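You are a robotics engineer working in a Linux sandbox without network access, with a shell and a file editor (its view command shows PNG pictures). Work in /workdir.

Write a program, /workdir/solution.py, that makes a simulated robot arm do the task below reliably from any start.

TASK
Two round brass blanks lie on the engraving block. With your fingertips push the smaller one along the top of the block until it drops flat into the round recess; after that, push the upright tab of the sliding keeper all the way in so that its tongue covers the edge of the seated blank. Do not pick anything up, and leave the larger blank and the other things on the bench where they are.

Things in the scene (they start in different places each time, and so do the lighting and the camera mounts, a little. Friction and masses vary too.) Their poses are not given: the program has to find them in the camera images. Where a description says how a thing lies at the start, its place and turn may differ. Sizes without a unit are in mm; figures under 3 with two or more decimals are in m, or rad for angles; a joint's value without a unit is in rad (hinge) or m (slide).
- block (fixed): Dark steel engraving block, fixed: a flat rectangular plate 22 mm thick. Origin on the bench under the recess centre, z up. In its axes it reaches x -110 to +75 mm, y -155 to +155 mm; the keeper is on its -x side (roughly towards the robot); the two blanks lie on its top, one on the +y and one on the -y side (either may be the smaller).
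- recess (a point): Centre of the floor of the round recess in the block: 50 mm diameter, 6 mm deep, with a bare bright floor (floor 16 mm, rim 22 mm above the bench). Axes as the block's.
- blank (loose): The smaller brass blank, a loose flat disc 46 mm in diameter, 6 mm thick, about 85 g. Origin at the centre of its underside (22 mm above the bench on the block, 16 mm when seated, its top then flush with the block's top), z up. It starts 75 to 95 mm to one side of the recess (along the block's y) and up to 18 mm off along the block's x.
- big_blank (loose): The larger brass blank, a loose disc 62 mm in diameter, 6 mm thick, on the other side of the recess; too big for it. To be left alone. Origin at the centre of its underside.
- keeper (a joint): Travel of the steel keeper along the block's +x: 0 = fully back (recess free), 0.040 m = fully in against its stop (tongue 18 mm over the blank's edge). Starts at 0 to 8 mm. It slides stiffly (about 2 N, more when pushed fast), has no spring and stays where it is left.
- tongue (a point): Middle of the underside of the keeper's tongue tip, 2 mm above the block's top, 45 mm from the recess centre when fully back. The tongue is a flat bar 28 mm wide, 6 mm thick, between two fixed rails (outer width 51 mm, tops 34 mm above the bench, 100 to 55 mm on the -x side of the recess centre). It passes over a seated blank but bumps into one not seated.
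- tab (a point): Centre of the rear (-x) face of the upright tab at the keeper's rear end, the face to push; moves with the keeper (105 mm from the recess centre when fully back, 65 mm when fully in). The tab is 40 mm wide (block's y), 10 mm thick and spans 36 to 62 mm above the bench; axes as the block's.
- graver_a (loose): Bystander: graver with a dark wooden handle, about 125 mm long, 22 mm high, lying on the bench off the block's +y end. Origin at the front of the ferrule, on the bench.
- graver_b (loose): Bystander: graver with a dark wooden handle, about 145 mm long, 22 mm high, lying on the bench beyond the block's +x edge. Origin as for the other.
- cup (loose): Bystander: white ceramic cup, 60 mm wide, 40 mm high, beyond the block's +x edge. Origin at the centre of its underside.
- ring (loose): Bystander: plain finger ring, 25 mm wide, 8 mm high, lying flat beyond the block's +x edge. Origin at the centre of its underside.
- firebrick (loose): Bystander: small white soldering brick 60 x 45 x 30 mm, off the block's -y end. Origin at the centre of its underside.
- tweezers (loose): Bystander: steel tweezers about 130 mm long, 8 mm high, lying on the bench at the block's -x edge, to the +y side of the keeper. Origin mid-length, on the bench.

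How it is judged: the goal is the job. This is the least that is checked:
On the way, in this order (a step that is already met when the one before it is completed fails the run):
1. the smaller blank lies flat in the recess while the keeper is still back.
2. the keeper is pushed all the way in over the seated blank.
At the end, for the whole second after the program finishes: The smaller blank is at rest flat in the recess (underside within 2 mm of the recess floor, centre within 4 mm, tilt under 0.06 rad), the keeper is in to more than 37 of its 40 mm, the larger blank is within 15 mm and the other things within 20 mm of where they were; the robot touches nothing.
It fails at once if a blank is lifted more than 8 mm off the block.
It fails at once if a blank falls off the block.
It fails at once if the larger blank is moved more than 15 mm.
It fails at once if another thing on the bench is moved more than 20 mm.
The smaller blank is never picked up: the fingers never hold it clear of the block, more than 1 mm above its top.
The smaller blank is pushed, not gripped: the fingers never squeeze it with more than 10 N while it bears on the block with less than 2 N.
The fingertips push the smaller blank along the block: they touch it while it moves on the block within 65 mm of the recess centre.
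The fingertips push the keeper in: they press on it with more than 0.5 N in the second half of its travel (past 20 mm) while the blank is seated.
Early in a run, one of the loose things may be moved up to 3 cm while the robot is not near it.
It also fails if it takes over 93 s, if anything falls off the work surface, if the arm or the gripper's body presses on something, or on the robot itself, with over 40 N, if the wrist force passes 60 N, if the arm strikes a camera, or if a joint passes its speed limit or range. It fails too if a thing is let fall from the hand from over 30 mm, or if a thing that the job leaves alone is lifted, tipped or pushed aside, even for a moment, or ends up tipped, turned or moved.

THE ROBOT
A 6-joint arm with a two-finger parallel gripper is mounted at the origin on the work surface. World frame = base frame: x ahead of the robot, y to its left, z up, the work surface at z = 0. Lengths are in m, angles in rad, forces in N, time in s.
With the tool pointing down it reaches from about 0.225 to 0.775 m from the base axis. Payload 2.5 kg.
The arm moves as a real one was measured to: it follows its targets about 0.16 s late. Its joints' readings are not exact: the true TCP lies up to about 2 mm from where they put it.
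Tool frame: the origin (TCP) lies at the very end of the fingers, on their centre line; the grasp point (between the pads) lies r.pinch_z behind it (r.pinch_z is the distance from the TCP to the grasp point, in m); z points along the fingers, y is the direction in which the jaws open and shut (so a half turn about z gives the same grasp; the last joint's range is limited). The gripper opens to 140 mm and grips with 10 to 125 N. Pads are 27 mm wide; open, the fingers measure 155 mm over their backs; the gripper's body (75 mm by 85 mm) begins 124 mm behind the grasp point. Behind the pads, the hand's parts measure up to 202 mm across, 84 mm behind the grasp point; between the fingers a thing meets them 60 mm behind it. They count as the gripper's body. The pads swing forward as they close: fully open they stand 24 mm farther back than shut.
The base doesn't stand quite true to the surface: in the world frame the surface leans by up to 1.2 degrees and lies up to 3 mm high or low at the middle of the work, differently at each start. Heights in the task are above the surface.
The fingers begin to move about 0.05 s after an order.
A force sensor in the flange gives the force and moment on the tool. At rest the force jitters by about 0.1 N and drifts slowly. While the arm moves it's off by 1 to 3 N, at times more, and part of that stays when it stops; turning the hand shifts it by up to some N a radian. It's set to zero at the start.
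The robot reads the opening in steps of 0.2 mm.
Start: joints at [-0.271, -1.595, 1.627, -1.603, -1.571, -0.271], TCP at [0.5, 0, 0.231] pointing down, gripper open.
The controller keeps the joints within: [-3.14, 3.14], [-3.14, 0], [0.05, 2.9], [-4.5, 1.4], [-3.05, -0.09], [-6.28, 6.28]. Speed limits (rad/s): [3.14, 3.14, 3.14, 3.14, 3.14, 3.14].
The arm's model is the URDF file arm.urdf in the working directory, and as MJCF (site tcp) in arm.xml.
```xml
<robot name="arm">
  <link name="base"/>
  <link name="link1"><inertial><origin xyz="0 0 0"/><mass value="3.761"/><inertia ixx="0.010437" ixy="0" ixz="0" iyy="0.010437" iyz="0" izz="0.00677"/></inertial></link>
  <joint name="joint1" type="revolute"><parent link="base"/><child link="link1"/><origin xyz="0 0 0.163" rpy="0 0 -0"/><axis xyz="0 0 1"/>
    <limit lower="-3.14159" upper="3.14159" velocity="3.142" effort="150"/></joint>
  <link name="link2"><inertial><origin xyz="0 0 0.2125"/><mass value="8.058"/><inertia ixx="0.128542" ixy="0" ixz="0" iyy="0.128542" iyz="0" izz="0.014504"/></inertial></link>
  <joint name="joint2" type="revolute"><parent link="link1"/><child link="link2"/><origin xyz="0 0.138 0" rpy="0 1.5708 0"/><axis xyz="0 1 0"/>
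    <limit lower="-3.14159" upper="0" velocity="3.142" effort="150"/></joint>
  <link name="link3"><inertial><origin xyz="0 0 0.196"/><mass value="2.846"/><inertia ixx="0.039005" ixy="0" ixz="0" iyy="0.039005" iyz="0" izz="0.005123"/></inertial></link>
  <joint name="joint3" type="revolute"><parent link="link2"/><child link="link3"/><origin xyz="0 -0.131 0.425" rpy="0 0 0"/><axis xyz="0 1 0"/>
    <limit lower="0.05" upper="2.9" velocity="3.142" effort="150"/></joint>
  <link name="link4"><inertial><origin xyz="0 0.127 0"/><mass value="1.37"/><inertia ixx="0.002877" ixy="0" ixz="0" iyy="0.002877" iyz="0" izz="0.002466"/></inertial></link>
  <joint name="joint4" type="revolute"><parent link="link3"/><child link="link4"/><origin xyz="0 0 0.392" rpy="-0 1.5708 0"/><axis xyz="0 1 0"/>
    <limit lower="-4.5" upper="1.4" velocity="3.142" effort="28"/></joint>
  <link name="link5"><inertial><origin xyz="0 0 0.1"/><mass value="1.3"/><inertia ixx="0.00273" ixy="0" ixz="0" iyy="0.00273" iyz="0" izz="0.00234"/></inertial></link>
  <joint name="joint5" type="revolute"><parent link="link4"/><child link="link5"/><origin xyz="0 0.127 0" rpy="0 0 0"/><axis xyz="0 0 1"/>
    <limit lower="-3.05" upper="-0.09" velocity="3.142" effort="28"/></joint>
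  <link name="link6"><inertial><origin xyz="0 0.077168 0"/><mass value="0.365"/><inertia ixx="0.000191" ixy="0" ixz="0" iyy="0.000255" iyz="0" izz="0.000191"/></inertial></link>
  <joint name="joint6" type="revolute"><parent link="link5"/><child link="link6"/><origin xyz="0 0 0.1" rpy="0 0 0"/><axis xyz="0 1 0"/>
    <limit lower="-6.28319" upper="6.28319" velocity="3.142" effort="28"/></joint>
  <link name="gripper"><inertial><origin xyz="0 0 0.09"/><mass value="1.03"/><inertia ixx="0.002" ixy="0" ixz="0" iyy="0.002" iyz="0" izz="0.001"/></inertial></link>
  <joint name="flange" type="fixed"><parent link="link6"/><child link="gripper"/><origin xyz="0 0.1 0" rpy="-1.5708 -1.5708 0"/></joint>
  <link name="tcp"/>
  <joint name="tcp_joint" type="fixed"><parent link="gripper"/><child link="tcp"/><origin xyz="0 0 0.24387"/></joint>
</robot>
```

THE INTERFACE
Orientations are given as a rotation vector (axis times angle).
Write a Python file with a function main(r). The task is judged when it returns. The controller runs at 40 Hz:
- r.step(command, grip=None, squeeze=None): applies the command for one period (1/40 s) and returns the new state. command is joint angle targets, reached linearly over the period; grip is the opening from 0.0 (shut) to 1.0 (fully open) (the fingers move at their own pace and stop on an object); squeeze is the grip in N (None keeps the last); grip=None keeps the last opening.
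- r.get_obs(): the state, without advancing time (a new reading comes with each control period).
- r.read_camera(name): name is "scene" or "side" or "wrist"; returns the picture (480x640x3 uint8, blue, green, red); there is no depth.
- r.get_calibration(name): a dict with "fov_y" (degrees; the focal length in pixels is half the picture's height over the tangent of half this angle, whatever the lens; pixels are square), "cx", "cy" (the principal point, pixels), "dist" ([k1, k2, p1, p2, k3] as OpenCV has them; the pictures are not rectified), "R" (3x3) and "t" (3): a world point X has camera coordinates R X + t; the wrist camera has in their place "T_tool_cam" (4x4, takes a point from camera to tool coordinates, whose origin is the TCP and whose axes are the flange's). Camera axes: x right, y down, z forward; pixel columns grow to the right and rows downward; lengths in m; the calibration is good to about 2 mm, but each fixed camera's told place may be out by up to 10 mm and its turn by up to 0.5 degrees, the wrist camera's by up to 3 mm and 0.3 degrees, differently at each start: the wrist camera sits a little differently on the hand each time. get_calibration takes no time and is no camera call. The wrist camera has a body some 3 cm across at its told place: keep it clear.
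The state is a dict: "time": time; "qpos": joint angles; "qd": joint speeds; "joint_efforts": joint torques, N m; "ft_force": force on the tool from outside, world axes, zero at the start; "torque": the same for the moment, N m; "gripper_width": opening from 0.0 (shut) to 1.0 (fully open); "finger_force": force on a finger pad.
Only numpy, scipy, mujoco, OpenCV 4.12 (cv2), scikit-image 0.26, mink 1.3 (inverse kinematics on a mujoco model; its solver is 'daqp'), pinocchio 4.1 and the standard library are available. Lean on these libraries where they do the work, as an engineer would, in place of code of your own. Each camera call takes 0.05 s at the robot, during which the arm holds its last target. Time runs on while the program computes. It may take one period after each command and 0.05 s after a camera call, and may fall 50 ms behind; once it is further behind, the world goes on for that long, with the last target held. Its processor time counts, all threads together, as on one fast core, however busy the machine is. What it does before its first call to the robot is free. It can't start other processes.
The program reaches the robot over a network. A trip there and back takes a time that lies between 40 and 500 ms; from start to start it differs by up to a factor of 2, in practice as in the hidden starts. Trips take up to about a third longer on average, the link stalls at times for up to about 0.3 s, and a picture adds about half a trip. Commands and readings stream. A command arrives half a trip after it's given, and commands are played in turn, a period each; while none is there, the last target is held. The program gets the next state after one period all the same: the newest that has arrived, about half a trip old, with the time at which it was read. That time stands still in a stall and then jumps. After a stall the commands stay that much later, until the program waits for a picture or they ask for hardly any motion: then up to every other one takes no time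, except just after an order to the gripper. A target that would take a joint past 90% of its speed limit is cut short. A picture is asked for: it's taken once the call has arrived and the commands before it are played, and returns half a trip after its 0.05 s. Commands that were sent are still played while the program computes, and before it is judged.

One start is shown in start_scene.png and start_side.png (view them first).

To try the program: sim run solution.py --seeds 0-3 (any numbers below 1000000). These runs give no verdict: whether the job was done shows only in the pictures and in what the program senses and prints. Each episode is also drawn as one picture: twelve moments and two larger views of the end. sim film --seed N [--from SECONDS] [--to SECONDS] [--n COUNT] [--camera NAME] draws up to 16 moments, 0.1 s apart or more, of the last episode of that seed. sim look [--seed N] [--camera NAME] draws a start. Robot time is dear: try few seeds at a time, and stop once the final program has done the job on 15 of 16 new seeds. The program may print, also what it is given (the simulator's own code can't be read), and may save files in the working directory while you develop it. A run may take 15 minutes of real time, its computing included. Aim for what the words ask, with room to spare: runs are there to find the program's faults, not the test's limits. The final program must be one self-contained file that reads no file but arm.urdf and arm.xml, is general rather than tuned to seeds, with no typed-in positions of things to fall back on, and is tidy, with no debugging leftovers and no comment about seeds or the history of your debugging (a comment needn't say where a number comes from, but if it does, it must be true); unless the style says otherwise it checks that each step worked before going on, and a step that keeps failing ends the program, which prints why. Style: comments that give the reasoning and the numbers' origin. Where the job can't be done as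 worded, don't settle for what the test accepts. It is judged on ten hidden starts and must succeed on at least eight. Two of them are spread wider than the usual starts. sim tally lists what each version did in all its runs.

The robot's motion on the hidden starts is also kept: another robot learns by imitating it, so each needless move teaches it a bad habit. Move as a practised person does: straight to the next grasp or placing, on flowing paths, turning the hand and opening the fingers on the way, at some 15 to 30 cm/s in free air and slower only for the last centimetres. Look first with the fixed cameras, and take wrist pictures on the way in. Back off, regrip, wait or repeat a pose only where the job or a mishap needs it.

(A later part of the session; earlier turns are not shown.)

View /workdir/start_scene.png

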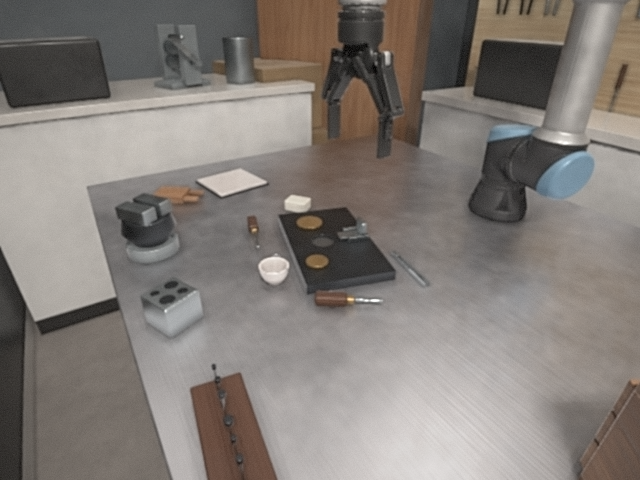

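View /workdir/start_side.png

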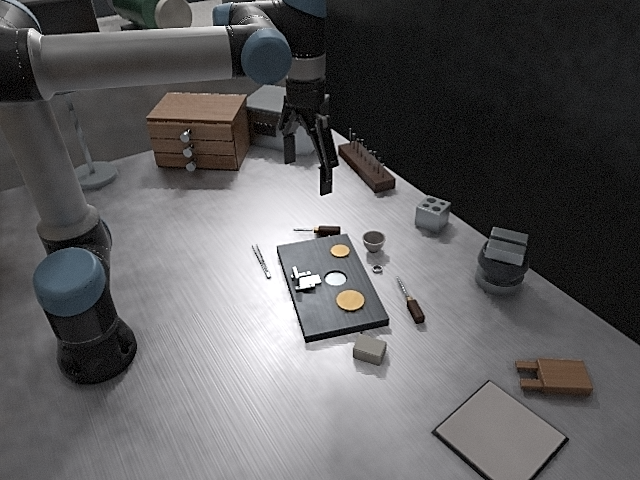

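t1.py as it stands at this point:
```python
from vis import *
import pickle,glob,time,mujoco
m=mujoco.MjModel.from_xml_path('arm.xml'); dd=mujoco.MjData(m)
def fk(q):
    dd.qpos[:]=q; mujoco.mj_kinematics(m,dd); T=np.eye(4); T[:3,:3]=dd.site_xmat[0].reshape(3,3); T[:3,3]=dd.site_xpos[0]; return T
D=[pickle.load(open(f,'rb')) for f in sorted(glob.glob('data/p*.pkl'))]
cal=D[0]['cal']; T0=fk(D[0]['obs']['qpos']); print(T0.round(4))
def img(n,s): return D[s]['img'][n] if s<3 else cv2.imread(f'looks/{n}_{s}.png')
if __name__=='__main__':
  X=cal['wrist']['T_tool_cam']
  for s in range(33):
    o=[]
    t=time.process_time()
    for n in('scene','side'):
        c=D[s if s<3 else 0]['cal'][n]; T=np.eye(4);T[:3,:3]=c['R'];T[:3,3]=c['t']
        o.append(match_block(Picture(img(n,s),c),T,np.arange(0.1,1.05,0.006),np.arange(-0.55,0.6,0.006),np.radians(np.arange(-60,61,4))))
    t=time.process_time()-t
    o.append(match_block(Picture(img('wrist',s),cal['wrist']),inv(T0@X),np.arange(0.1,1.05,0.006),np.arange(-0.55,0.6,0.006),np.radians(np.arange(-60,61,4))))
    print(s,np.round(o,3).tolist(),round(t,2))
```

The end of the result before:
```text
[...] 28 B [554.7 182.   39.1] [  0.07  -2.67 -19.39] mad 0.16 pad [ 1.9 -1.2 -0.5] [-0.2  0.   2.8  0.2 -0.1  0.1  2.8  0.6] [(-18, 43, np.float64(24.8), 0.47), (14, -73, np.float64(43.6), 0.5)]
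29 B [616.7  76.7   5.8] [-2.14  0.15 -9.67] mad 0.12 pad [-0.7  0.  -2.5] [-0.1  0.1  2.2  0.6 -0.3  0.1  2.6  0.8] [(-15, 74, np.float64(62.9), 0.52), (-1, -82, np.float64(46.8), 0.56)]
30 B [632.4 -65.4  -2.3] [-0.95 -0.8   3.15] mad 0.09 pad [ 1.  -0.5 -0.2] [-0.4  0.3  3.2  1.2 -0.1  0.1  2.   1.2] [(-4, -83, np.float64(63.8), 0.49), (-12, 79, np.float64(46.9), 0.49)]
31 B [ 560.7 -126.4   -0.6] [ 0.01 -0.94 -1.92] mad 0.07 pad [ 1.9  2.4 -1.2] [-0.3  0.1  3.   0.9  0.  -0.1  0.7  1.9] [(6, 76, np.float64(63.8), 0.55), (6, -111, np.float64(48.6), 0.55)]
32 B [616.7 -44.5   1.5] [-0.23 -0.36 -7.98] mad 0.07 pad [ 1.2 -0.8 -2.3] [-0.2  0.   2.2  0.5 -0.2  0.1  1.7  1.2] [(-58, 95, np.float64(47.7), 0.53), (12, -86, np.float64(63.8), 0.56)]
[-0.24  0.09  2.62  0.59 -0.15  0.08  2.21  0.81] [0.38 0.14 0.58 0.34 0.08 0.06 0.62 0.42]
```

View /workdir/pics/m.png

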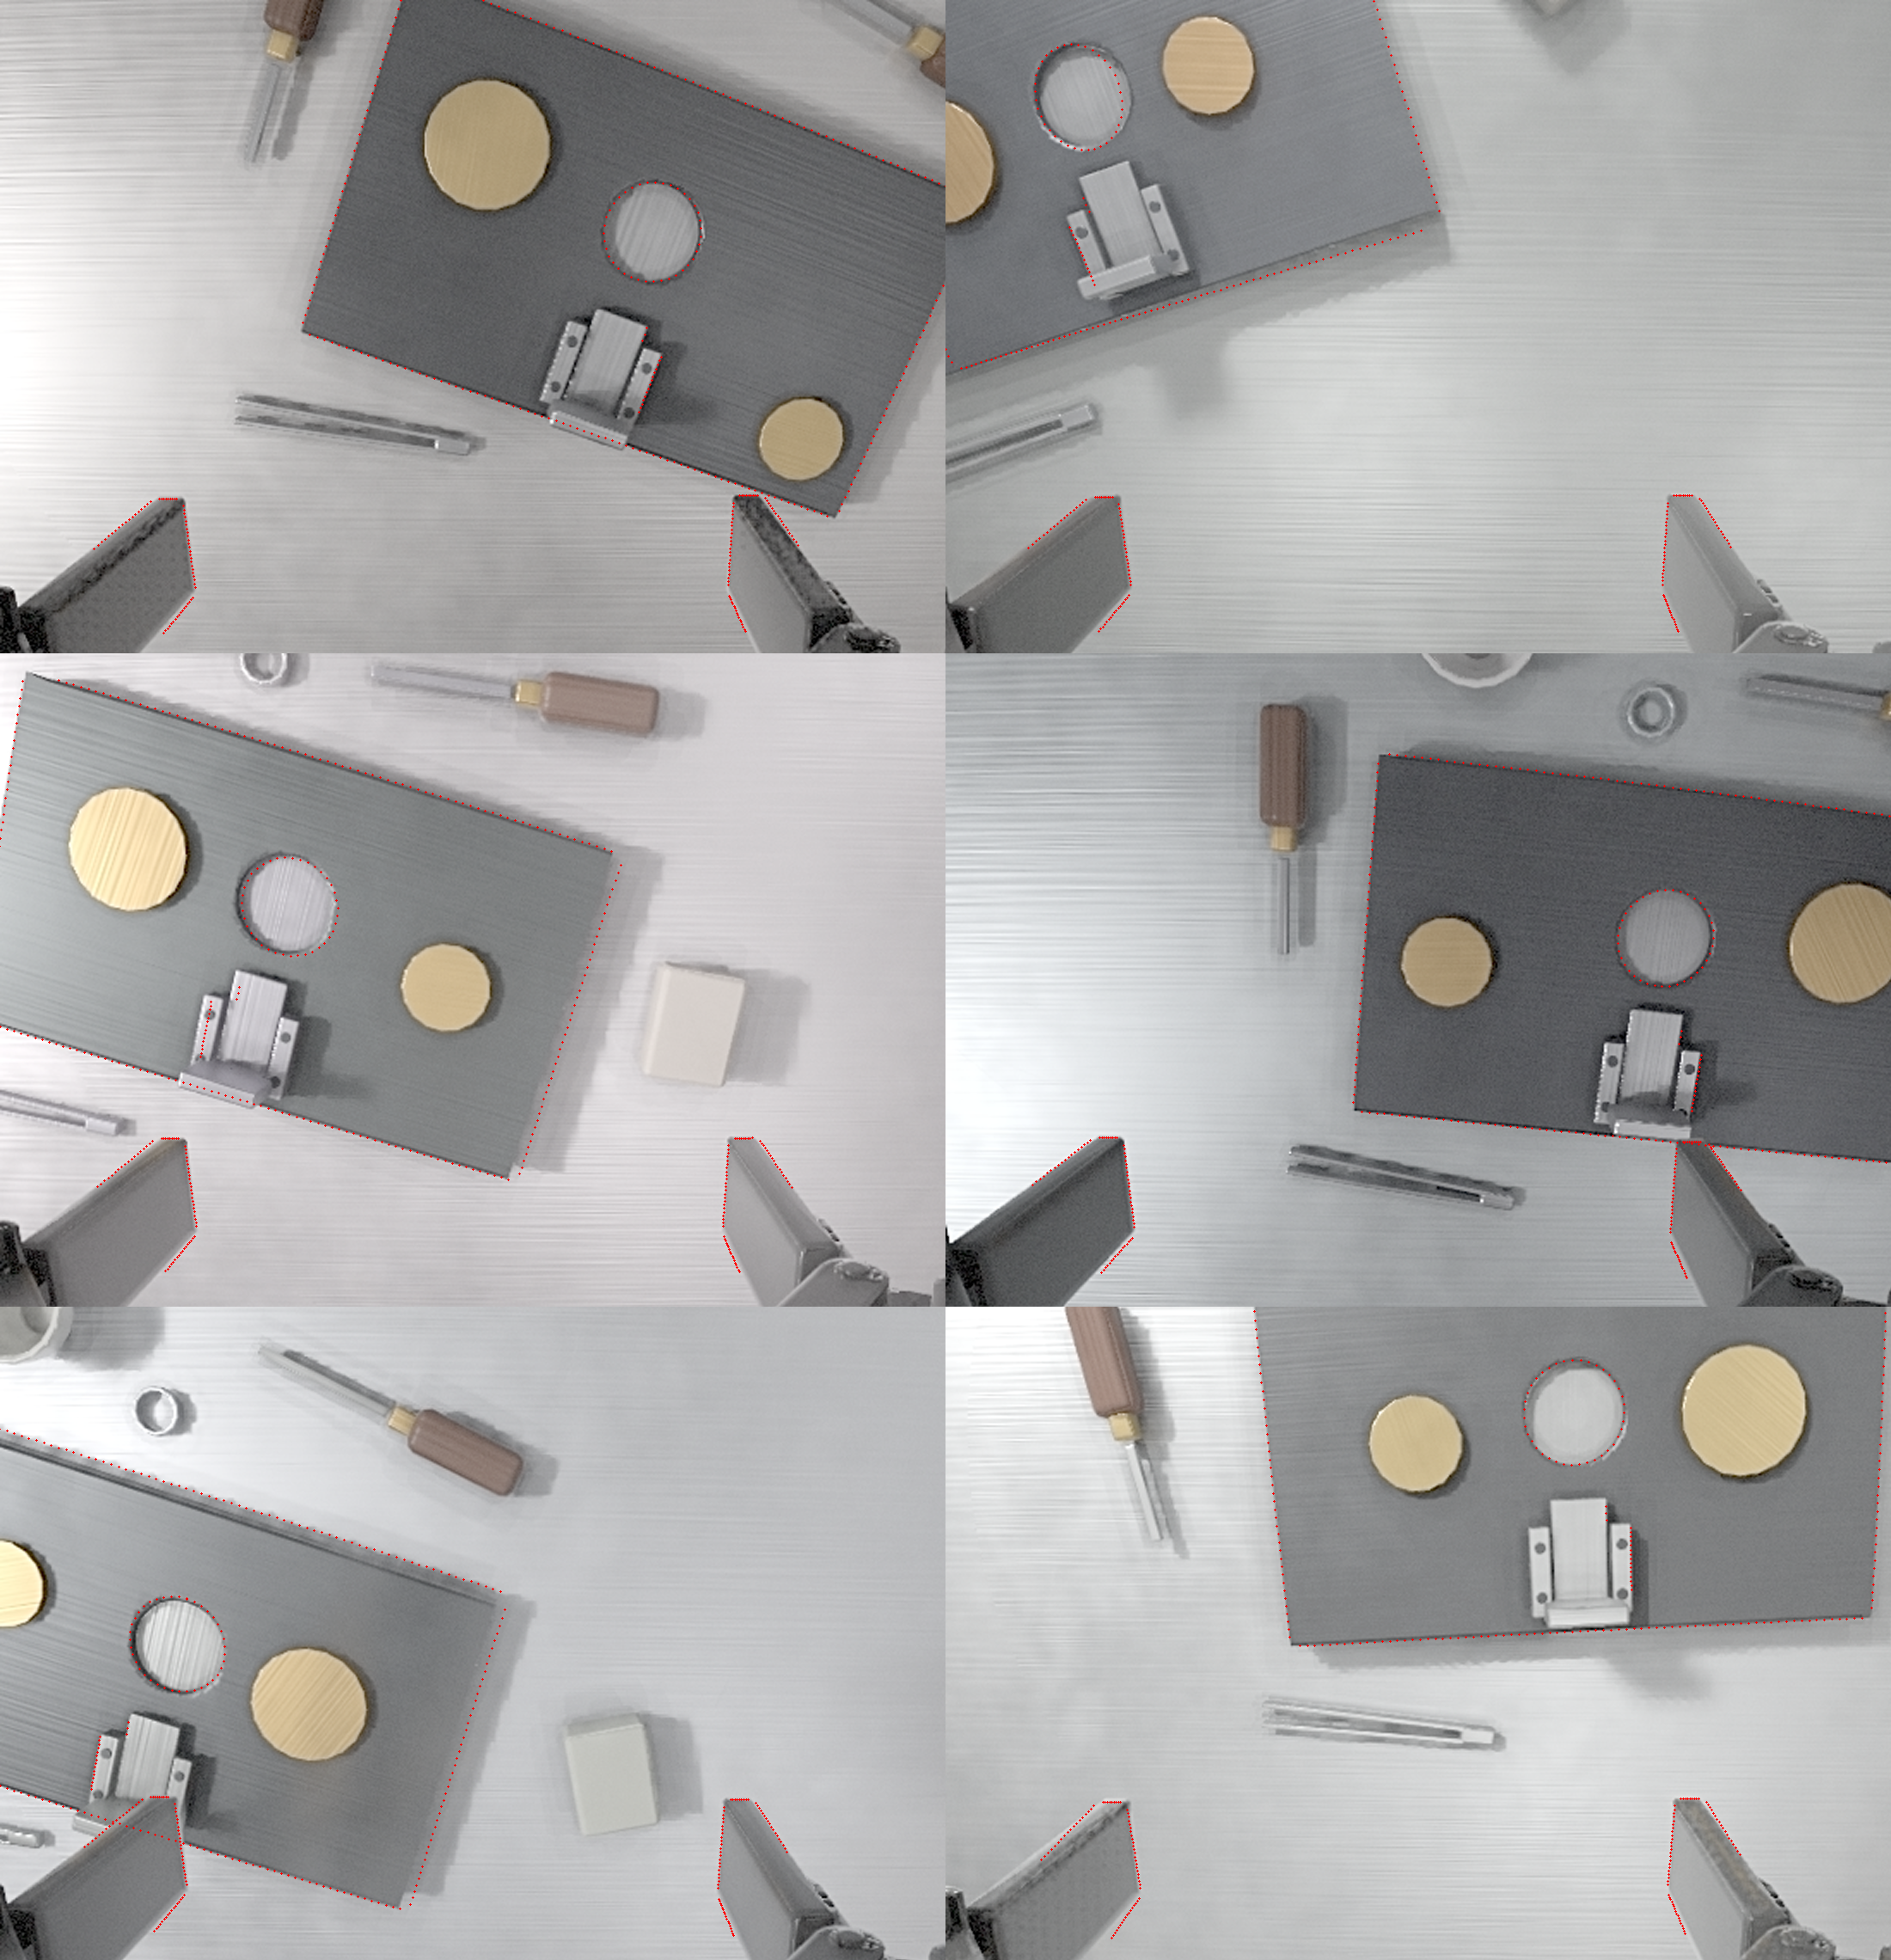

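```bash
cd /workdir; cat > solution.py <<'EOF'
"""Push the smaller brass blank into the recess, then push the keeper over it.

The fingers, a little apart, form a notch in which the round blank centres itself, so the
blank goes where the hand goes and the whole push can be one smooth stroke. That needs the
block's pose to about a millimetre relative to the fingertips. It comes from the wrist
camera, whose own mounting error is measured on the fingertips in the same pictures.

Lengths are in m and angles in rad. A 4x4 matrix named a_b takes b's coordinates to a's.
"""
import cv2
import mink
import mujoco
import numpy as np
from scipy.ndimage import map_coordinates
from scipy.optimize import least_squares
from scipy.spatial.transform import Rotation

cv2.setNumThreads(1)  # all threads count as processor time, so more of them gain nothing
inv = np.linalg.inv

# Sizes from the task description, in the block's axes.
BLOCK_X, BLOCK_Y, TOP = (-0.110, 0.075), 0.155, 0.022
RECESS_R, BLANK_R, BIG_R, BLANK_H = 0.025, 0.023, 0.031, 0.006
RAIL_X, RAIL_Y, RAIL_TOP = (-0.100, -0.055), 0.0255, 0.034
TONGUE_X, TONGUE_Y, TONGUE_TOP = -0.045, 0.014, 0.030
TAB_X, TAB_TOP = -0.105, 0.062
TRAVEL, START_TRAVEL = 0.040, 0.008
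# The hand, from the robot's description: half a pad's width, its thickness, full opening.
PAD_X, PAD_T, OPENING = 0.0135, 0.0075, 0.140
PERIOD = 1 / 40

OPEN_BACK = 0.024
GAP = 0.028
NEST = PAD_X + np.sqrt(BLANK_R ** 2 - (GAP / 2) ** 2)
PUSH_Z = TOP + 0.0025
RUN_UP = 0.005
OVERRUN = 0.001
LOOK_Z = TOP + 0.075
TAB_Z = 0.049
FAST, NEAR, PUSH, CREEP = 0.25, 0.06, 0.07, 0.02
TURN_RATE = 1.5
FORCE_LIMIT = 15.0
TRIES = 4


class Failure(Exception):
    """The job cannot go on; the message says why."""


def pose(rotvec, t):
    T = np.eye(4)
    T[:3, :3], T[:3, 3] = Rotation.from_rotvec(rotvec).as_matrix(), t
    return T


def apply(T, points):
    return np.asarray(points) @ T[:3, :3].T + T[:3, 3]


def unit(angle):
    return np.stack([np.cos(angle), np.sin(angle)], -1)


def wrap(angle):
    return (angle + np.pi) % (2 * np.pi) - np.pi


def yaw_of(T):
    return np.arctan2(T[1, 0], T[0, 0])


# ---------------------------------------------------------------- seeing

class Picture:
    """One picture with its lens model. Points are given in the camera's axes."""

    def __init__(self, bgr, calibration):
        self.f = bgr.shape[0] / 2 / np.tan(np.radians(calibration["fov_y"]) / 2)
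        self.centre = np.array([calibration["cx"], calibration["cy"]])
        self.dist = np.asarray(calibration["dist"], float)
        smooth = cv2.GaussianBlur(bgr.astype(np.float32), (0, 0), 0.8)
        blue, green, red = cv2.split(smooth)
        self.grey = (blue + green + red) / 3
        self.yellow = red - blue
        self.cam_tool = self.world_tool = self.opening = None  # set for wrist pictures

    def project(self, p):
        # cv2.projectPoints' model without its Jacobians, which would be most of a fit's time.
        x, y = p[..., 0] / p[..., 2], p[..., 1] / p[..., 2]
        k1, k2, p1, p2, k3 = self.dist
        rr = x * x + y * y
        k = 1 + rr * (k1 + rr * (k2 + rr * k3))
        return self.centre + self.f * np.stack([x * k + 2 * p1 * x * y + p2 * (rr + 2 * x * x),
                                                y * k + 2 * p2 * x * y + p1 * (rr + 2 * y * y)], -1)

    def in_frame(self, p, margin=3):
        px = self.project(p)
        ahead = np.hypot(p[..., 0], p[..., 1]) < 1.2 * p[..., 2]  # the lens model folds far out
        return ahead & ((px >= margin) & (px < np.array(self.grey.shape[::-1]) - margin)).all(-1)

    def behind_hand(self, p):
        if self.cam_tool is None:
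            return np.zeros(p.shape[:-1], bool)
        # Where each line of sight crosses the plane of the pads' front edges.
        tool_cam = inv(self.cam_tool)
        eye, ray = tool_cam[:3, 3], p @ tool_cam[:3, :3].T
        hit = eye + ray * ((PAD_X - eye[0]) / np.minimum(ray[..., :1], -1e-6))
        side, z = np.abs(hit[..., 1]), hit[..., 2]
        return ((z < 0.003) & (side < self.opening / 2 + PAD_T + 0.008)) | (z < -0.04)

    def plan_view(self, channel, cam_frame, xs, ys, z):
        """The channel resampled on a level grid of some frame, and where that is valid."""
        p = apply(cam_frame, np.dstack(np.broadcast_arrays(xs[:, None], ys, z)))
        view = cv2.remap(channel, self.project(p).astype(np.float32), None, cv2.INTER_LINEAR,
                         borderMode=cv2.BORDER_REPLICATE)
        return view, self.in_frame(p) & ~self.behind_hand(p)

    def find_edges(self, channel, cam_frame, edges, reach, on_hand=False):
        """Search up to `reach` pixels across each model edge for the steepest rise.

        Returns the model points that were matched, their pixels and the search directions.
        """
        points, tangent, rising = edges.transpose(1, 0, 2)
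        p = apply(cam_frame, points)
        px = self.project(p)
        along = self.project(apply(cam_frame, points + 1e-3 * tangent)) - px
        along /= np.linalg.norm(along, axis=1, keepdims=True)
        across = self.project(apply(cam_frame, points + 1e-3 * rising)) - px
        normal = along[:, ::-1] * [1, -1]
        normal *= np.sign((normal * across).sum(1, keepdims=True))
        s = np.arange(-reach - 1, reach + 1.1, 0.5)
        at = (px[:, None, None] + s[:, None, None] * normal[:, None, None]
              + np.array([-1.5, 0, 1.5])[:, None] * along[:, None, None])
        profile = map_coordinates(channel, [at[..., 1], at[..., 0]], order=1, mode="nearest").mean(2)
        slope = profile[:, 2:] - profile[:, :-2]
        k = slope[:, 1:-1].argmax(1) + 1
        a, b, c = (slope[np.arange(len(k)), k + i] for i in (-1, 0, 1))
        shift = s[k + 1] + 0.25 * (a - c) / np.minimum(a - 2 * b + c, -1e-6)  # parabola's peak
        ok = (b > 2) & (b >= a) & (b >= c) & self.in_frame(p, reach + 2)  # 2: above the noise
        if not on_hand:
            ok &= ~self.behind_hand(p)
        return points[ok], (px + shift[:, None] * normal)[ok], normal[ok]

    def misfit(self, cam_frame, matches, shift=0.0):
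        points, px, normal = matches
        return ((self.project(apply(cam_frame, points + shift)) - px) * normal).sum(1)


def straight_edge(a, b, rising, step):
    """Rows of (point, tangent, direction in which the picture gets brighter)."""
    a, b = np.array(a, float), np.array(b, float)
    length = np.linalg.norm(b - a)
    points = np.linspace(a, b, int(length / step) + 1)
    return np.stack(np.broadcast_arrays(points, (b - a) / length, np.array(rising, float)), 1)


def block_edges(eye):
    """The top edges of the block, rails and tongue that are outlines as seen from `eye`.

    An edge whose side face shows is left out: that face mirrors the bench and blurs it.
    """
    (x0, x1), m = BLOCK_X, 0.005
    edges = []
    for x, s in ((x0, -1), (x1, 1)):
        if s * (eye[0] - x) < 0:
            edges.append(straight_edge((x, m - BLOCK_Y, TOP), (x, BLOCK_Y - m, TOP), (s, 0, 0), 0.005))
        if s * eye[1] < BLOCK_Y:
            y = s * BLOCK_Y
            edges.append(straight_edge((x0 + m, y, TOP), (x1 - m, y, TOP), (0, s, 0), 0.005))
        if s * eye[1] < RAIL_Y:
            y = s * RAIL_Y
            edges.append(straight_edge((RAIL_X[0] + 0.012, y, RAIL_TOP), (RAIL_X[1] - 0.002, y, RAIL_TOP),
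                                       (0, -s, 0), 0.002))
        if s * eye[1] < TONGUE_Y:
            y = s * TONGUE_Y
            edges.append(straight_edge((RAIL_X[1] + 0.002, y, TONGUE_TOP), (TONGUE_X - 0.001, y, TONGUE_TOP),
                                       (0, -s, 0), 0.002))
    return np.concatenate(edges)


def fingertip_edges():
    """The front and inner edges of the open pads' ends, in the tool's axes."""
    edges = []
    for s in (-1, 1):
        y, z = s * OPENING / 2, -OPEN_BACK
        edges.append(straight_edge((PAD_X, y + s * 0.0015, z), (PAD_X, y + s * 0.005, z), (0, 0, 1), 0.0004))
        edges.append(straight_edge((0.003 - PAD_X, y, z), (PAD_X - 0.002, y, z), (0, -s, 0), 0.001))
    return np.concatenate(edges)


def match_block(picture, cam_world, centre, span, yaws, cell):
    """Rough pose of the block: the best match of its outline in a plan view near `centre`."""
    def gradient(image):
        return np.dstack([cv2.Scharr(image, cv2.CV_32F, 1, 0), cv2.Scharr(image, cv2.CV_32F, 0, 1)]) / 32

    half = int(0.22 / cell)  # the template holds the block at any turn
    steps = cell * np.arange(-half - int(span / cell), half + int(span / cell) + 1)
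    xs, ys = centre[0] + steps, centre[1] + steps
    light = np.log(cv2.GaussianBlur(picture.grey, (0, 0), 1.2) + 10)
    view, valid = picture.plan_view(light, cam_world, xs, ys, TOP)
    seen = gradient(view) * valid[..., None]
    seen /= np.linalg.norm(seen, axis=2, keepdims=True) + 0.08  # so that glare can't outvote shape
    eye = inv(cam_world)[:3, 3]
    foot = (eye[:2] - centre) * TOP / eye[2]  # where the block's foot appears, relative to its top

    def outline(points):
        return cv2.convexHull(np.round((points[:, ::-1] / cell + half) * 16).astype(np.int32))

    found = []
    for yaw in yaws:
        R = pose([0, 0, yaw], 0)[:2, :2]
        top = np.array([(x, y) for x in BLOCK_X for y in (-BLOCK_Y, BLOCK_Y)]) @ R.T
        keeper = np.array([(x, y) for x in RAIL_X for y in (-RAIL_Y, RAIL_Y)]) @ R.T
        model = np.full((2 * half + 1,) * 2, 255, np.uint8)
        cv2.fillConvexPoly(model, outline(np.vstack([top, top + foot])), 0, cv2.LINE_AA, 4)
        cv2.fillConvexPoly(model, outline(keeper), 255, cv2.LINE_AA, 4)
        cv2.circle(model, (half * 16,) * 2, int(RECESS_R / cell * 16), 255, -1, cv2.LINE_AA, 4)
        model = gradient(cv2.GaussianBlur(model.astype(np.float32), (0, 0), 1.0))
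        scores = cv2.matchTemplate(seen, model, cv2.TM_CCORR) / np.linalg.norm(model, axis=2).sum()
        _, score, _, (j, i) = cv2.minMaxLoc(scores)
        found.append((score, xs[i + half], ys[j + half], yaw))
    score, x, y, yaw = max(found)
    return pose([0, 0, yaw], [x, y, 0]), score


def brass_patches(picture, cam_block):
    """(centre, radius by area, wholly in view) of the brass patches on the block, largest first."""
    cell = 0.0015
    xs, ys = np.arange(*BLOCK_X, cell), np.arange(-BLOCK_Y, BLOCK_Y, cell)
    tint, valid = picture.plan_view(picture.yellow / (picture.grey + 10), cam_block, xs, ys, TOP + BLANK_H)
    brass = ((tint > 0.28) & valid).astype(np.uint8)  # brass measures about 0.5, steel 0
    count, labels, stats, centres = cv2.connectedComponentsWithStats(brass)
    cut = set(labels[cv2.dilate((~valid).astype(np.uint8), np.ones((3, 3))) > 0])
    patches = [(np.array([xs[0], ys[0]]) + cell * centres[i, ::-1],
                cell * np.sqrt(stats[i, cv2.CC_STAT_AREA] / np.pi), i not in cut) for i in range(1, count)]
    return sorted((p for p in patches if p[1] > 0.012), key=lambda p: -p[1])


def fit_blank(picture, cam_block, guess, z):
    """Centre of the small blank's top face at height z, and the share of its outline that fits."""
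    out = np.c_[unit(np.linspace(0, 2 * np.pi, 72, endpoint=False)), np.zeros(72)]
    centre = np.array(guess, float)
    for reach in (8, 3):
        rim = np.r_[centre, z] + BLANK_R * out
        matches = picture.find_edges(picture.yellow, cam_block,
                                     np.stack([rim, np.cross(out, [0, 0, 1]), -out], 1), reach)
        if len(matches[0]) < 20:
            return centre, 0.0
        fit = least_squares(lambda d: picture.misfit(cam_block, matches, np.r_[d, 0]), np.zeros(2),
                            loss="cauchy", f_scale=reach / 5, x_scale=1e-3)
        centre += fit.x
    return centre, np.sum(np.abs(fit.fun) < 1.5) / len(out)


class Sight:
    """What is known of the block, the blanks and the wrist camera's mount."""

    def __init__(self, r, arm):
        self.r, self.arm = r, arm
        self.wrist = r.get_calibration("wrist")
        self.cam_tool = inv(np.asarray(self.wrist["T_tool_cam"]))
        self.world_block = self.blank = self.big = self.tips = None

    def overview(self):
        """Find the block and both blanks to a centimetre or two with a fixed camera."""
        for name in ("scene", "side"):  # the side camera is the darker and more glaring one
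            calibration = self.r.get_calibration(name)
            picture = Picture(self.r.read_camera(name), calibration)
            cam_world = np.eye(4)
            cam_world[:3, :3], cam_world[:3, 3] = calibration["R"], calibration["t"]
            # Search all that the arm reaches ahead of it, with the keeper roughly facing the robot.
            block, _ = match_block(picture, cam_world, np.array([0.5, 0]), 0.36,
                                   np.radians(np.arange(-60, 61, 5)), 0.008)
            block, score = match_block(picture, cam_world, block[:2, 3], 0.03,
                                       yaw_of(block) + np.radians(np.arange(-6, 7, 2)), 0.004)
            patches = brass_patches(picture, cam_world @ block)
            if score > 0.15 and len(patches) >= 2 and patches[0][1] > 1.1 * patches[1][1]:
                self.world_block, self.big, self.blank = block, patches[0][0], patches[1][0]
                return
        raise Failure("the fixed cameras do not show the block with its two blanks")

    def wrist_picture(self):
        self.arm.settle()
        picture = Picture(self.r.read_camera("wrist"), self.wrist)
        state = self.r.get_obs()
        picture.world_tool = self.arm.tool_pose(state["qpos"])
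        picture.opening = OPENING * state["gripper_width"]
        picture.cam_tool = self.cam_tool
        return picture

    def cam_block(self, picture):
        return self.cam_tool @ inv(picture.world_tool) @ self.world_block

    def calibrate_on_fingertips(self):
        """Correct the wrist camera's place (told to 3 mm) from where the open fingertips appear."""
        picture = self.first = self.wrist_picture()
        for reach in (10, 4, 2):
            self.tips = picture.find_edges(picture.grey, self.cam_tool, fingertip_edges(), reach, on_hand=True)
            fit = least_squares(lambda d: np.r_[picture.misfit(self.cam_tool, self.tips, d), 0.3 * d / 0.002],
                                np.zeros(3), loss="cauchy", f_scale=reach / 5, x_scale=1e-3)
            self.cam_tool = self.cam_tool @ pose([0, 0, 0], fit.x)

    def locate_block(self, picture):
        """Fit the block's pose to its edges in a wrist picture taken above it."""
        rough, _ = match_block(picture, self.cam_tool @ inv(picture.world_tool), self.world_block[:2, 3], 0.036,
                               yaw_of(self.world_block) + np.radians(np.arange(-6, 7, 2)), 0.004)
        spread = np.array([0.012, 0.012, 0.05, 0.01, 0.01, 0.004])  # how far off `rough` may be
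        cam_rough = self.cam_tool @ inv(picture.world_tool) @ rough
        x = np.zeros(6)
        for reach in (12, 5, 2):
            cam_block = cam_rough @ pose(x[:3], x[3:])
            matches = picture.find_edges(picture.grey, cam_block, block_edges(inv(cam_block)[:3, 3]), reach)
            fit = least_squares(lambda x: np.r_[picture.misfit(cam_rough @ pose(x[:3], x[3:]), matches), 0.3 * x / spread],
                                x, loss="cauchy", f_scale=reach / 5, x_scale=spread, ftol=1e-4)
            x = fit.x
        self.world_block = rough @ pose(x[:3], x[3:])
        return np.sum(np.abs(fit.fun) < 0.7)

    def locate_blanks(self, picture):
        """Update both blanks from a wrist picture; False if the small one isn't in it."""
        cam_block = self.cam_block(picture)
        found = False
        for centre, radius, whole in brass_patches(picture, cam_block):
            if radius > (BLANK_R + BIG_R) / 2:
                if whole:
                    self.big = centre
            elif np.linalg.norm(centre - self.big) > BIG_R + 0.01 and not found:
                # In or tipping into the recess, its top is level with the block's.
                z = TOP if np.linalg.norm(centre) < 0.01 else TOP + BLANK_H
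                centre, share = fit_blank(picture, cam_block, centre, z)
                if share > 0.4:
                    self.blank, found = centre, True
        return found

    def keeper_travel(self, picture):
        """Travel, from where the tongue's tip cuts off the brass of the seated blank."""
        xs = np.arange(-0.03, 0.015, 0.0002)
        view, valid = picture.plan_view(picture.yellow, self.cam_block(picture), xs,
                                        np.linspace(-0.008, 0.008, 17), TONGUE_TOP)
        profile = view.mean(1)
        steel, brass = profile[:20].mean(), profile[-40:].mean()
        if brass < steel + 10:
            raise Failure("the blank does not show in front of the tongue")
        return xs[np.flatnonzero(profile < (steel + brass) / 2)[-1]] - TONGUE_X


# ---------------------------------------------------------------- planning

def room_around(points, big):
    """Distance from points on the block to the keeper (at its farthest start) or the big blank."""
    def to_box(x0, x1, y):
        return np.linalg.norm(np.maximum(np.abs(points - [(x0 + x1) / 2, 0]) - [(x1 - x0) / 2, y], 0), axis=-1)

    return np.minimum.reduce([to_box(TAB_X, RAIL_X[1], RAIL_Y),
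                              to_box(RAIL_X[1], TONGUE_X + START_TRAVEL, TONGUE_Y),
                              np.linalg.norm(points - big, axis=-1) - BIG_R])


def plan_push(blank, big):
    """The straightest clear stroke into the recess, as rows of the TCP's (x, y, heading)."""
    length, direct = np.linalg.norm(blank), np.arctan2(-blank[1], -blank[0])
    offsets = np.radians(np.arange(-80, 81, 8))
    first, last = (direct + a.reshape(-1, 1) for a in np.meshgrid(offsets, offsets))
    # The blank's candidate paths: cubic Bezier curves with these first and last directions.
    s = np.linspace(0, 1, 17)[:, None]
    p1, p2 = blank + unit(first) * length / 3, -unit(last) * length / 3
    path = (1 - s) ** 3 * blank + 3 * s * (1 - s) ** 2 * p1 + 3 * s ** 2 * (1 - s) * p2
    velocity = (1 - s) ** 2 * (p1 - blank) + 2 * s * (1 - s) * (p2 - p1) - s ** 2 * p2
    heading = direct + wrap(np.arctan2(velocity[..., 1], velocity[..., 0]) - direct)
    tcp = path - NEST * unit(heading)
    tcp = np.concatenate([tcp[:, :1] - RUN_UP * unit(first), tcp, tcp[:, -1:] + OVERRUN * unit(last)], 1)
    heading = np.hstack([first, heading, last])
    pads = np.stack([tcp + x * unit(heading) + y * unit(heading + np.pi / 2)
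                     for x in np.linspace(-PAD_X, PAD_X, 4)
                     for y in np.outer([-1, 1], [GAP / 2, GAP / 2 + PAD_T]).ravel()], 2)

    to_edge = np.minimum.reduce([path[..., 0] - BLOCK_X[0], BLOCK_X[1] - path[..., 0],
                                 BLOCK_Y - np.abs(path[..., 1])])
    room = np.minimum.reduce([(room_around(path[:, 1:], big) - BLANK_R).min(1),
                              room_around(pads, big).min((1, 2)),
                              to_edge.min(1) - 0.005])
    overhang = (-BLOCK_Y - pads[..., 1]).max((1, 2))
    cost = (np.abs(np.diff(heading)).sum(1) + 1000 * np.maximum(0.004 - room, 0)
            + 200 * np.maximum(overhang - 0.012, 0))
    best = cost.argmin()
    if room[best] < 0.0005:
        raise Failure("there is no clear way to push the blank into the recess")
    return np.c_[tcp[best], heading[best]]


# ---------------------------------------------------------------- moving

class Arm:
    """Smooth strokes of the downward-pointing hand. A place is (x, y, z, yaw) in the world."""

    def __init__(self, r, model):
        self.r = r
        self.data = mujoco.MjData(model)
        self.ik = mink.Configuration(model)
        self.task = mink.FrameTask("tcp", "site", position_cost=1.0, orientation_cost=0.3)
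        self.q = np.array(r.get_obs()["qpos"])
        self.place = self.place_of(self.q)
        self.moved = False

    def tool_pose(self, q):
        self.ik.update(np.asarray(q))
        return self.ik.get_transform_frame_to_world("tcp", "site").as_matrix()

    def place_of(self, q):
        T = self.tool_pose(q)
        return np.r_[T[:3, 3], yaw_of(T)]

    def joints_for(self, place):
        self.task.set_target(mink.SE3.from_matrix(pose([0, 0, place[3]], place[:3]) @ np.diag([1.0, -1, -1, 1])))
        self.ik.update(self.q)
        for _ in range(2):  # from the last target, two Newton steps leave only microns
            self.ik.integrate_inplace(mink.solve_ik(self.ik, [self.task], 1.0, "daqp", damping=1e-8), 1.0)
        if np.linalg.norm(self.task.compute_error(self.ik)) > 1e-3:
            raise Failure("the place is out of the arm's reach")
        return self.ik.q

    def move(self, legs, opening=None, guard=True):
        """Run through legs of (place, speed) without stopping; False if a bump cut it short."""
        places, times = [self.place], [0.0]
        for place, speed in legs:
            step = place - places[-1]
            step[3] = wrap(step[3])
            places.append(places[-1] + step)
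            times.append(times[-1] + max(np.linalg.norm(step[:3]) / speed, abs(step[3]) / TURN_RATE, 1e-6))
        window = np.hanning(18)[1:-1]
        ticks = PERIOD * np.arange(2 - len(window), np.ceil(times[-1] / PERIOD) + len(window))
        stroke = np.column_stack([np.convolve(np.interp(ticks, times, column), window / window.sum(), "valid")
                                  for column in np.transpose(places)])
        grip = None if opening is None else opening / OPENING
        rest = np.array(self.r.get_obs()["ft_force"])
        self.moved = True
        for self.place in stroke:
            self.q = self.joints_for(self.place)
            state = self.r.step(self.q, grip=grip, squeeze=20.0)
            grip = None
            if guard and np.linalg.norm(state["ft_force"] - rest) > FORCE_LIMIT:
                self.move([(self.place_of(state["qpos"]), NEAR)], guard=False)
                return False
        return True

    def settle(self):
        """Let the arm, which runs 0.16 s behind its targets, come to rest for a picture."""
        if self.moved:
            for _ in range(8):
                self.r.step(self.q)
        self.moved = False


# ---------------------------------------------------------------- the job

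class Job:
    def __init__(self, r):
        self.arm = Arm(r, mujoco.MjModel.from_xml_path("arm.xml"))
        self.sight = Sight(r, self.arm)

    def at(self, x, y, z, heading):
        """A place given in the block's axes."""
        block = self.sight.world_block
        return np.r_[apply(block, [x, y, z]), yaw_of(block) + heading]

    def here(self):
        """The hand's (x, y, z, heading) in the block's axes."""
        block = self.sight.world_block
        return np.r_[apply(inv(block), self.arm.place[:3]), wrap(self.arm.place[3] - yaw_of(block))]

    def look_at_blank(self):
        x, y, heading = plan_push(self.sight.blank, self.sight.big)[0]
        self.arm.move([(self.at(x, y, LOOK_Z, heading), FAST)], opening=GAP)
        picture = self.sight.wrist_picture()
        print("edges", self.sight.locate_block(picture), self.sight.locate_blanks(picture), self.sight.blank, self.sight.big)

    def push_blank(self):
        stroke = plan_push(self.sight.blank, self.sight.big)
        x, y, heading = stroke[0]
        legs = [(self.at(x, y, TOP + 0.025, heading), FAST), (self.at(x, y, PUSH_Z, heading), NEAR)]
        for x, y, heading in stroke[1:]:
            to_go = np.linalg.norm([x, y] + NEST * unit(heading))
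            legs.append((self.at(x, y, PUSH_Z, heading), CREEP if to_go < 0.008 or len(legs) == 2 else PUSH))
        return self.arm.move(legs)

    def push_keeper(self):
        x, y, z, heading = self.here()
        square = np.copysign(np.pi / 2, heading)
        behind = TAB_X - PAD_T - 0.008
        over = TAB_TOP + 0.014
        home = TAB_X + TRAVEL - PAD_T
        return self.arm.move([(self.at(x, y, TOP + 0.02, heading), 0.15),
                              (self.at(-0.05, y / 2, over, square), FAST),
                              (self.at(behind - 0.004, 0, over, square), 0.2),
                              (self.at(behind, 0, TAB_Z, square), 0.12),
                              (self.at(home - 0.005, 0, TAB_Z, square), 0.05),
                              (self.at(home + 0.001, 0, TAB_Z, square), 0.012)], opening=0.0)

    def leave_keeper(self):
        x, y, z, heading = self.here()
        self.arm.move([(self.at(x - 0.012, y, z + 0.004, heading), NEAR),
                       (self.at(x - 0.02, y, LOOK_Z, heading), 0.2)], guard=False)

    def run(self):
        self.sight.overview()
        self.sight.calibrate_on_fingertips()
        self.look_at_blank()
        print("push", self.push_blank())
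        print(self.sight.locate_blanks(self.sight.wrist_picture()), self.sight.blank)
        if np.linalg.norm(self.sight.blank) < 0.003:
            print("keeper", self.push_keeper())
            self.leave_keeper()
            print(self.sight.keeper_travel(self.sight.wrist_picture()))


def main(r):
    try:
        Job(r).run()
    except Failure as failure:
        print("Stopped:", failure)
EOF
cat > rec.py <<'EOF'

# ---- development harness: records everything the program is given
import pickle, time as _time, os as _os
class Rec:
    def __init__(s, r):
        s.r=r; s.pinch_z=r.pinch_z; s.log=dict(steps=[],pics=[],cal={n:r.get_calibration(n) for n in('scene','side','wrist')},marks=[])
    def get_obs(s): return s.r.get_obs()
    def get_calibration(s,n): return s.r.get_calibration(n)
    def step(s,q,grip=None,squeeze=None):
        o=s.r.step(q,grip=grip,squeeze=squeeze); s.log['steps'].append((np.array(q),o)); return o
    def read_camera(s,n):
        im=s.r.read_camera(n); s.log['pics'].append((n,im,s.r.get_obs(),len(s.log['steps']))); return im
    def mark(s,*a): s.log['marks'].append((len(s.log['steps']),)+a)
_main=main
def main(r):
    R=Rec(r); np.set_printoptions(precision=4,suppress=True)
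    try: globals().get('devmain',_main)(R)
    finally:
        key='%05d'%int(abs(R.log['cal']['scene']['t'][0])*1e5)
        pickle.dump(R.log,open('data/%s_%s.pkl'%(TAG,key),'wb')); print('key',key)
EOF
cat > touch.py <<'EOF'
TAG='touch'
def devmain(r):
    j=Job(r); s=j.sight; a=j.arm
    s.overview(); print('overview',s.world_block[:3,3],yaw_of(s.world_block),s.blank,s.big)
    s.calibrate_on_fingertips()
    j.look_at_blank(); print('block',s.world_block[:3,3],Rotation.from_matrix(s.world_block[:3,:3]).as_euler('xyz'))
    def touch(x,y,h,first):
        a.move([(j.at(x,y,TOP+0.02 if first else TOP+0.005,h),FAST),(j.at(x,y,TOP+0.004,h),NEAR)])
        for i in range(30): o=r.step(a.q)
        f0=np.mean([r.step(a.q)['ft_force'] for i in range(8)],0)
        z=TOP+0.004; r.mark('touch')
        while z>TOP-0.005:
            z-=0.002*PERIOD; a.place=j.at(x,y,z,h); a.q=a.joints_for(a.place); o=r.step(a.q)
            if o['ft_force'][2]-f0[2]>2.0: break
        zc=apply(inv(s.world_block),a.tool_pose(o['qpos'])[:3,3])[2]-TOP
        fs=[r.step(a.q)['ft_force'][2]-f0[2] for i in range(6)]
        a.move([(j.at(x,y,PUSH_Z+zc,h),0.02)],guard=False); r.mark('end')
        print('TOUCH at %.3f %.3f: contact %.2f mm, cmd %.2f'%(x,y,zc*1e3,(z-TOP)*1e3),np.round(fs,1))
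        return zc
    st=plan_push(s.blank,s.big); print(st[[0,-1]])
    zc=touch(*st[0],True)
    s.world_block=s.world_block@pose([0,0,0],[0,0,zc])
    stroke=st; legs=[]
    for x,y,h in stroke[1:]:
        to_go=np.linalg.norm([x,y]+NEST*unit(h))
        legs.append((j.at(x,y,PUSH_Z,h),CREEP if to_go<0.008 or not legs else PUSH))
    r.mark('push'); print('push',a.move(legs))
    print(s.locate_blanks(s.wrist_picture()),s.blank)
    touch(*st[-1],False)
    if np.linalg.norm(s.blank)<0.003:
        r.mark('keeper'); print('keeper',j.push_keeper())
        for i in range(30): o=r.step(a.q)
        print(o['ft_force']); j.leave_keeper(); print(s.keeper_travel(s.wrist_picture()))
EOF
cat > t3.py <<'EOF'
from t1 import D,img,cal
import solution as S, numpy as np,time
np.set_printoptions(precision=4,suppress=True)
class R:
    def __init__(s,k): s.k=k
    def get_obs(s): return D[0]['obs']
    def get_calibration(s,n): return D[s.k if s.k<3 else 0]['cal'][n]
    def read_camera(s,n): print(n[:2],end=' '); return img(n,s.k)
for k in range(33):
    t=time.process_time()
    j=S.Job(R(k)); j.sight.overview(); t1=time.process_time(); j.sight.calibrate_on_fingertips(); t2=time.process_time()
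    p=S.plan_push(j.sight.blank,j.sight.big); t3=time.process_time()
    print(k,j.sight.world_block[:2,3],j.sight.blank,j.sight.big,(S.inv(j.sight.cam_tool)-cal['wrist']['T_tool_cam'])[:3,3]*1e3,len(j.sight.tips[0]),np.degrees(p[[0,-1],2]).round(),np.round([t1-t,t2-t1,t3-t2],2))
EOF
python3 t3.py
```

```text
[[ 1.      0.     -0.      0.5   ]
 [ 0.     -1.     -0.      0.    ]
 [-0.      0.     -1.      0.2312]
 [ 0.      0.      0.      1.    ]]
sc wr 0 [ 0.56  -0.092] [-0.0732 -0.106 ] [0.0106 0.1008] [ 1.0153 -0.5341  2.4449] 64 [47. 71.] [0.1  0.02 0.04]
sc wr 1 [0.652 0.188] [-0.0083 -0.0615] [-0.0072  0.0857] [1.6608 2.2664 1.9907] 64 [82. 82.] [0.1  0.02 0.03]
sc wr 2 [0.596 0.004] [-0.0199 -0.0666] [-0.0013  0.1017] [ 2.063  -0.3847  1.0871] 64 [73. 73.] [0.09 0.02 0.03]
sc wr 3 [ 0.648 -0.012] [-0.0228 -0.0919] [-0.0146  0.0832] [-0.5165  0.2588  3.098 ] 64 [76. 76.] [0.11 0.03 0.03]
sc wr 4 [0.56  0.088] [-0.0171 -0.0767] [0.0036 0.089 ] [-0.6825  0.1549 -0.8603] 64 [77. 77.] [0.11 0.02 0.02]
sc wr 5 [0.6   0.156] [0.03  0.117] [-0.0206 -0.0708] [-2.1138 -0.5571  0.6877] 64 [-104. -104.] [0.1  0.02 0.02]
sc wr 6 [0.56  0.048] [-0.0585  0.1018] [ 0.0041 -0.0907] [ 0.2439 -0.7505  3.5751] 64 [-60. -68.] [0.09 0.02 0.02]
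sc wr 7 [0.528 0.192] [ 0.0078 -0.1068] [-0.0052  0.0951] [0.157  0.8586 2.1276] 64 [94. 94.] [0.09 0.03 0.03]
sc wr 8 [0.552 0.124] [-0.0719  0.0821] [-0.0189 -0.0824] [0.8191 0.9963 1.9767] 61 [-33. -73.] [0.1  0.02 0.03]
sc wr 9 [0.592 0.   ] [0.0188 0.1168] [-0.0215 -0.0731] [ 0.2064 -0.9842  2.1683] 64 [-99. -99.] [0.1  0.03 0.02]
sc wr 10 [ 0.508 -0.096] [ 0.0193 -0.0926] [-0.0029  0.0859] [ 2.0652  2.243  -0.2667] 64 [102. 102.] [0.1  0.03 0.03]
sc wr 11 [0.576 0.076] [0.0235 0.0664] [ 0.0163 -0.0676] [ 2.3189 -1.0073  0.5659] 64 [-109. -109.] [0.12 0.02 0.03]
sc wr 12 [0.572 0.072] [ 0.0124 -0.0675] [-0.0079  0.0895] [-0.8406  0.6047  3.4825] 64 [100. 100.] [0.09 0.02 0.02]
sc wr 13 [ 0.628 -0.016] [ 0.0138 -0.0487] [-0.017   0.1042] [-0.3932 -1.3801  2.7579] 64 [106. 106.] [0.09 0.03 0.03]
sc wr 14 [ 0.524 -0.1  ] [0.0159 0.0701] [-0.0018 -0.082 ] [ 1.6919 -0.5132  1.9777] 64 [-103. -103.] [0.1  0.02 0.02]
sc wr 15 [0.596 0.052] [-0.0559  0.0981] [-0.0006 -0.0747] [-0.0914  2.9837  3.9902] 64 [-60. -68.] [0.09 0.02 0.02]
sc wr 16 [ 0.576 -0.1  ] [-0.013  -0.0343] [0.0002 0.0864] [1.8656 0.4167 3.1194] 64 [69. 69.] [0.09 0.02 0.03]
sc wr 17 [ 0.56  -0.128] [-0.0267  0.1193] [ 0.0047 -0.0834] [-1.6619  0.3873  2.8485] 64 [-77. -77.] [0.09 0.03 0.02]
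sc wr 18 [0.568 0.092] [-0.0531  0.1147] [-0.0043 -0.0775] [ 1.7024 -0.1939  3.9676] 64 [-65. -65.] [0.1  0.03 0.03]
sc wr 19 [0.508 0.192] [0.0023 0.0821] [-0.0062 -0.0802] [0.7173 1.8272 1.5285] 64 [-92. -92.] [0.1  0.02 0.03]
sc wr 20 [ 0.584 -0.08 ] [0.0078 0.0611] [ 0.0101 -0.0722] [-0.396   0.2016  2.6429] 64 [-97. -97.] [0.09 0.03 0.03]
sc wr 21 [0.548 0.104] [0.005  0.0502] [ 0.0205 -0.0796] [-0.7448 -0.1223  1.4361] 64 [-96. -96.] [0.11 0.02 0.03]
sc wr 22 [ 0.636 -0.036] [0.0096 0.0915] [-0.0206 -0.0569] [ 0.6185 -0.5112  0.0345] 64 [-96. -96.] [0.1  0.02 0.03]
sc wr 23 [0.624 0.008] [ 0.0215 -0.0511] [0.0011 0.0985] [ 0.8364 -0.3586  3.4406] 64 [113. 113.] [0.1  0.02 0.02]
sc wr 24 [ 0.556 -0.096] [ 0.028  -0.0879] [-0.0018  0.0895] [-2.6292  2.6538 -0.0381] 64 [108. 108.] [0.09 0.03 0.02]
sc wr 25 [ 0.62 -0.12] [ 0.0098 -0.0747] [-0.0249  0.0848] [1.0309 2.2187 2.1211] 64 [97. 97.] [0.09 0.03 0.02]
sc wr 26 [ 0.568 -0.108] [-0.0491  0.1019] [-0.0021 -0.0747] [2.5683 0.899  2.1895] 64 [-64. -64.] [0.09 0.02 0.02]
sc wr 27 [ 0.564 -0.084] [ 0.0261 -0.0514] [0.0069 0.084 ] [-0.0618 -2.0064 -0.0607] 64 [117. 117.] [0.09 0.02 0.02]
sc wr 28 [0.54  0.188] [ 0.0211 -0.0596] [-0.0169  0.0846] [-1.2909  1.2133 -0.084 ] 64 [110. 110.] [0.09 0.02 0.02]
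sc wr 29 [0.624 0.136] [-0.0003 -0.0919] [-0.0168  0.0526] [ 2.0446 -0.0751  2.6513] 64 [90. 90.] [0.09 0.03 0.02]
sc wr 30 [ 0.656 -0.04 ] [-0.0098  0.0799] [-0.0055 -0.074 ] [0.7746 0.4338 0.7452] 64 [-83. -83.] [0.09 0.02 0.02]
sc wr 31 [ 0.572 -0.112] [ 0.0113 -0.109 ] [0.0092 0.0647] [-1.4187 -2.3678  1.3554] 64 [96. 96.] [0.09 0.03 0.02]
sc wr 32 [ 0.592 -0.052] [-0.0573  0.1067] [ 0.0122 -0.0667] [-0.3432  0.7389  2.3385] 64 [-62. -70.] [0.09 0.02 0.02]
```

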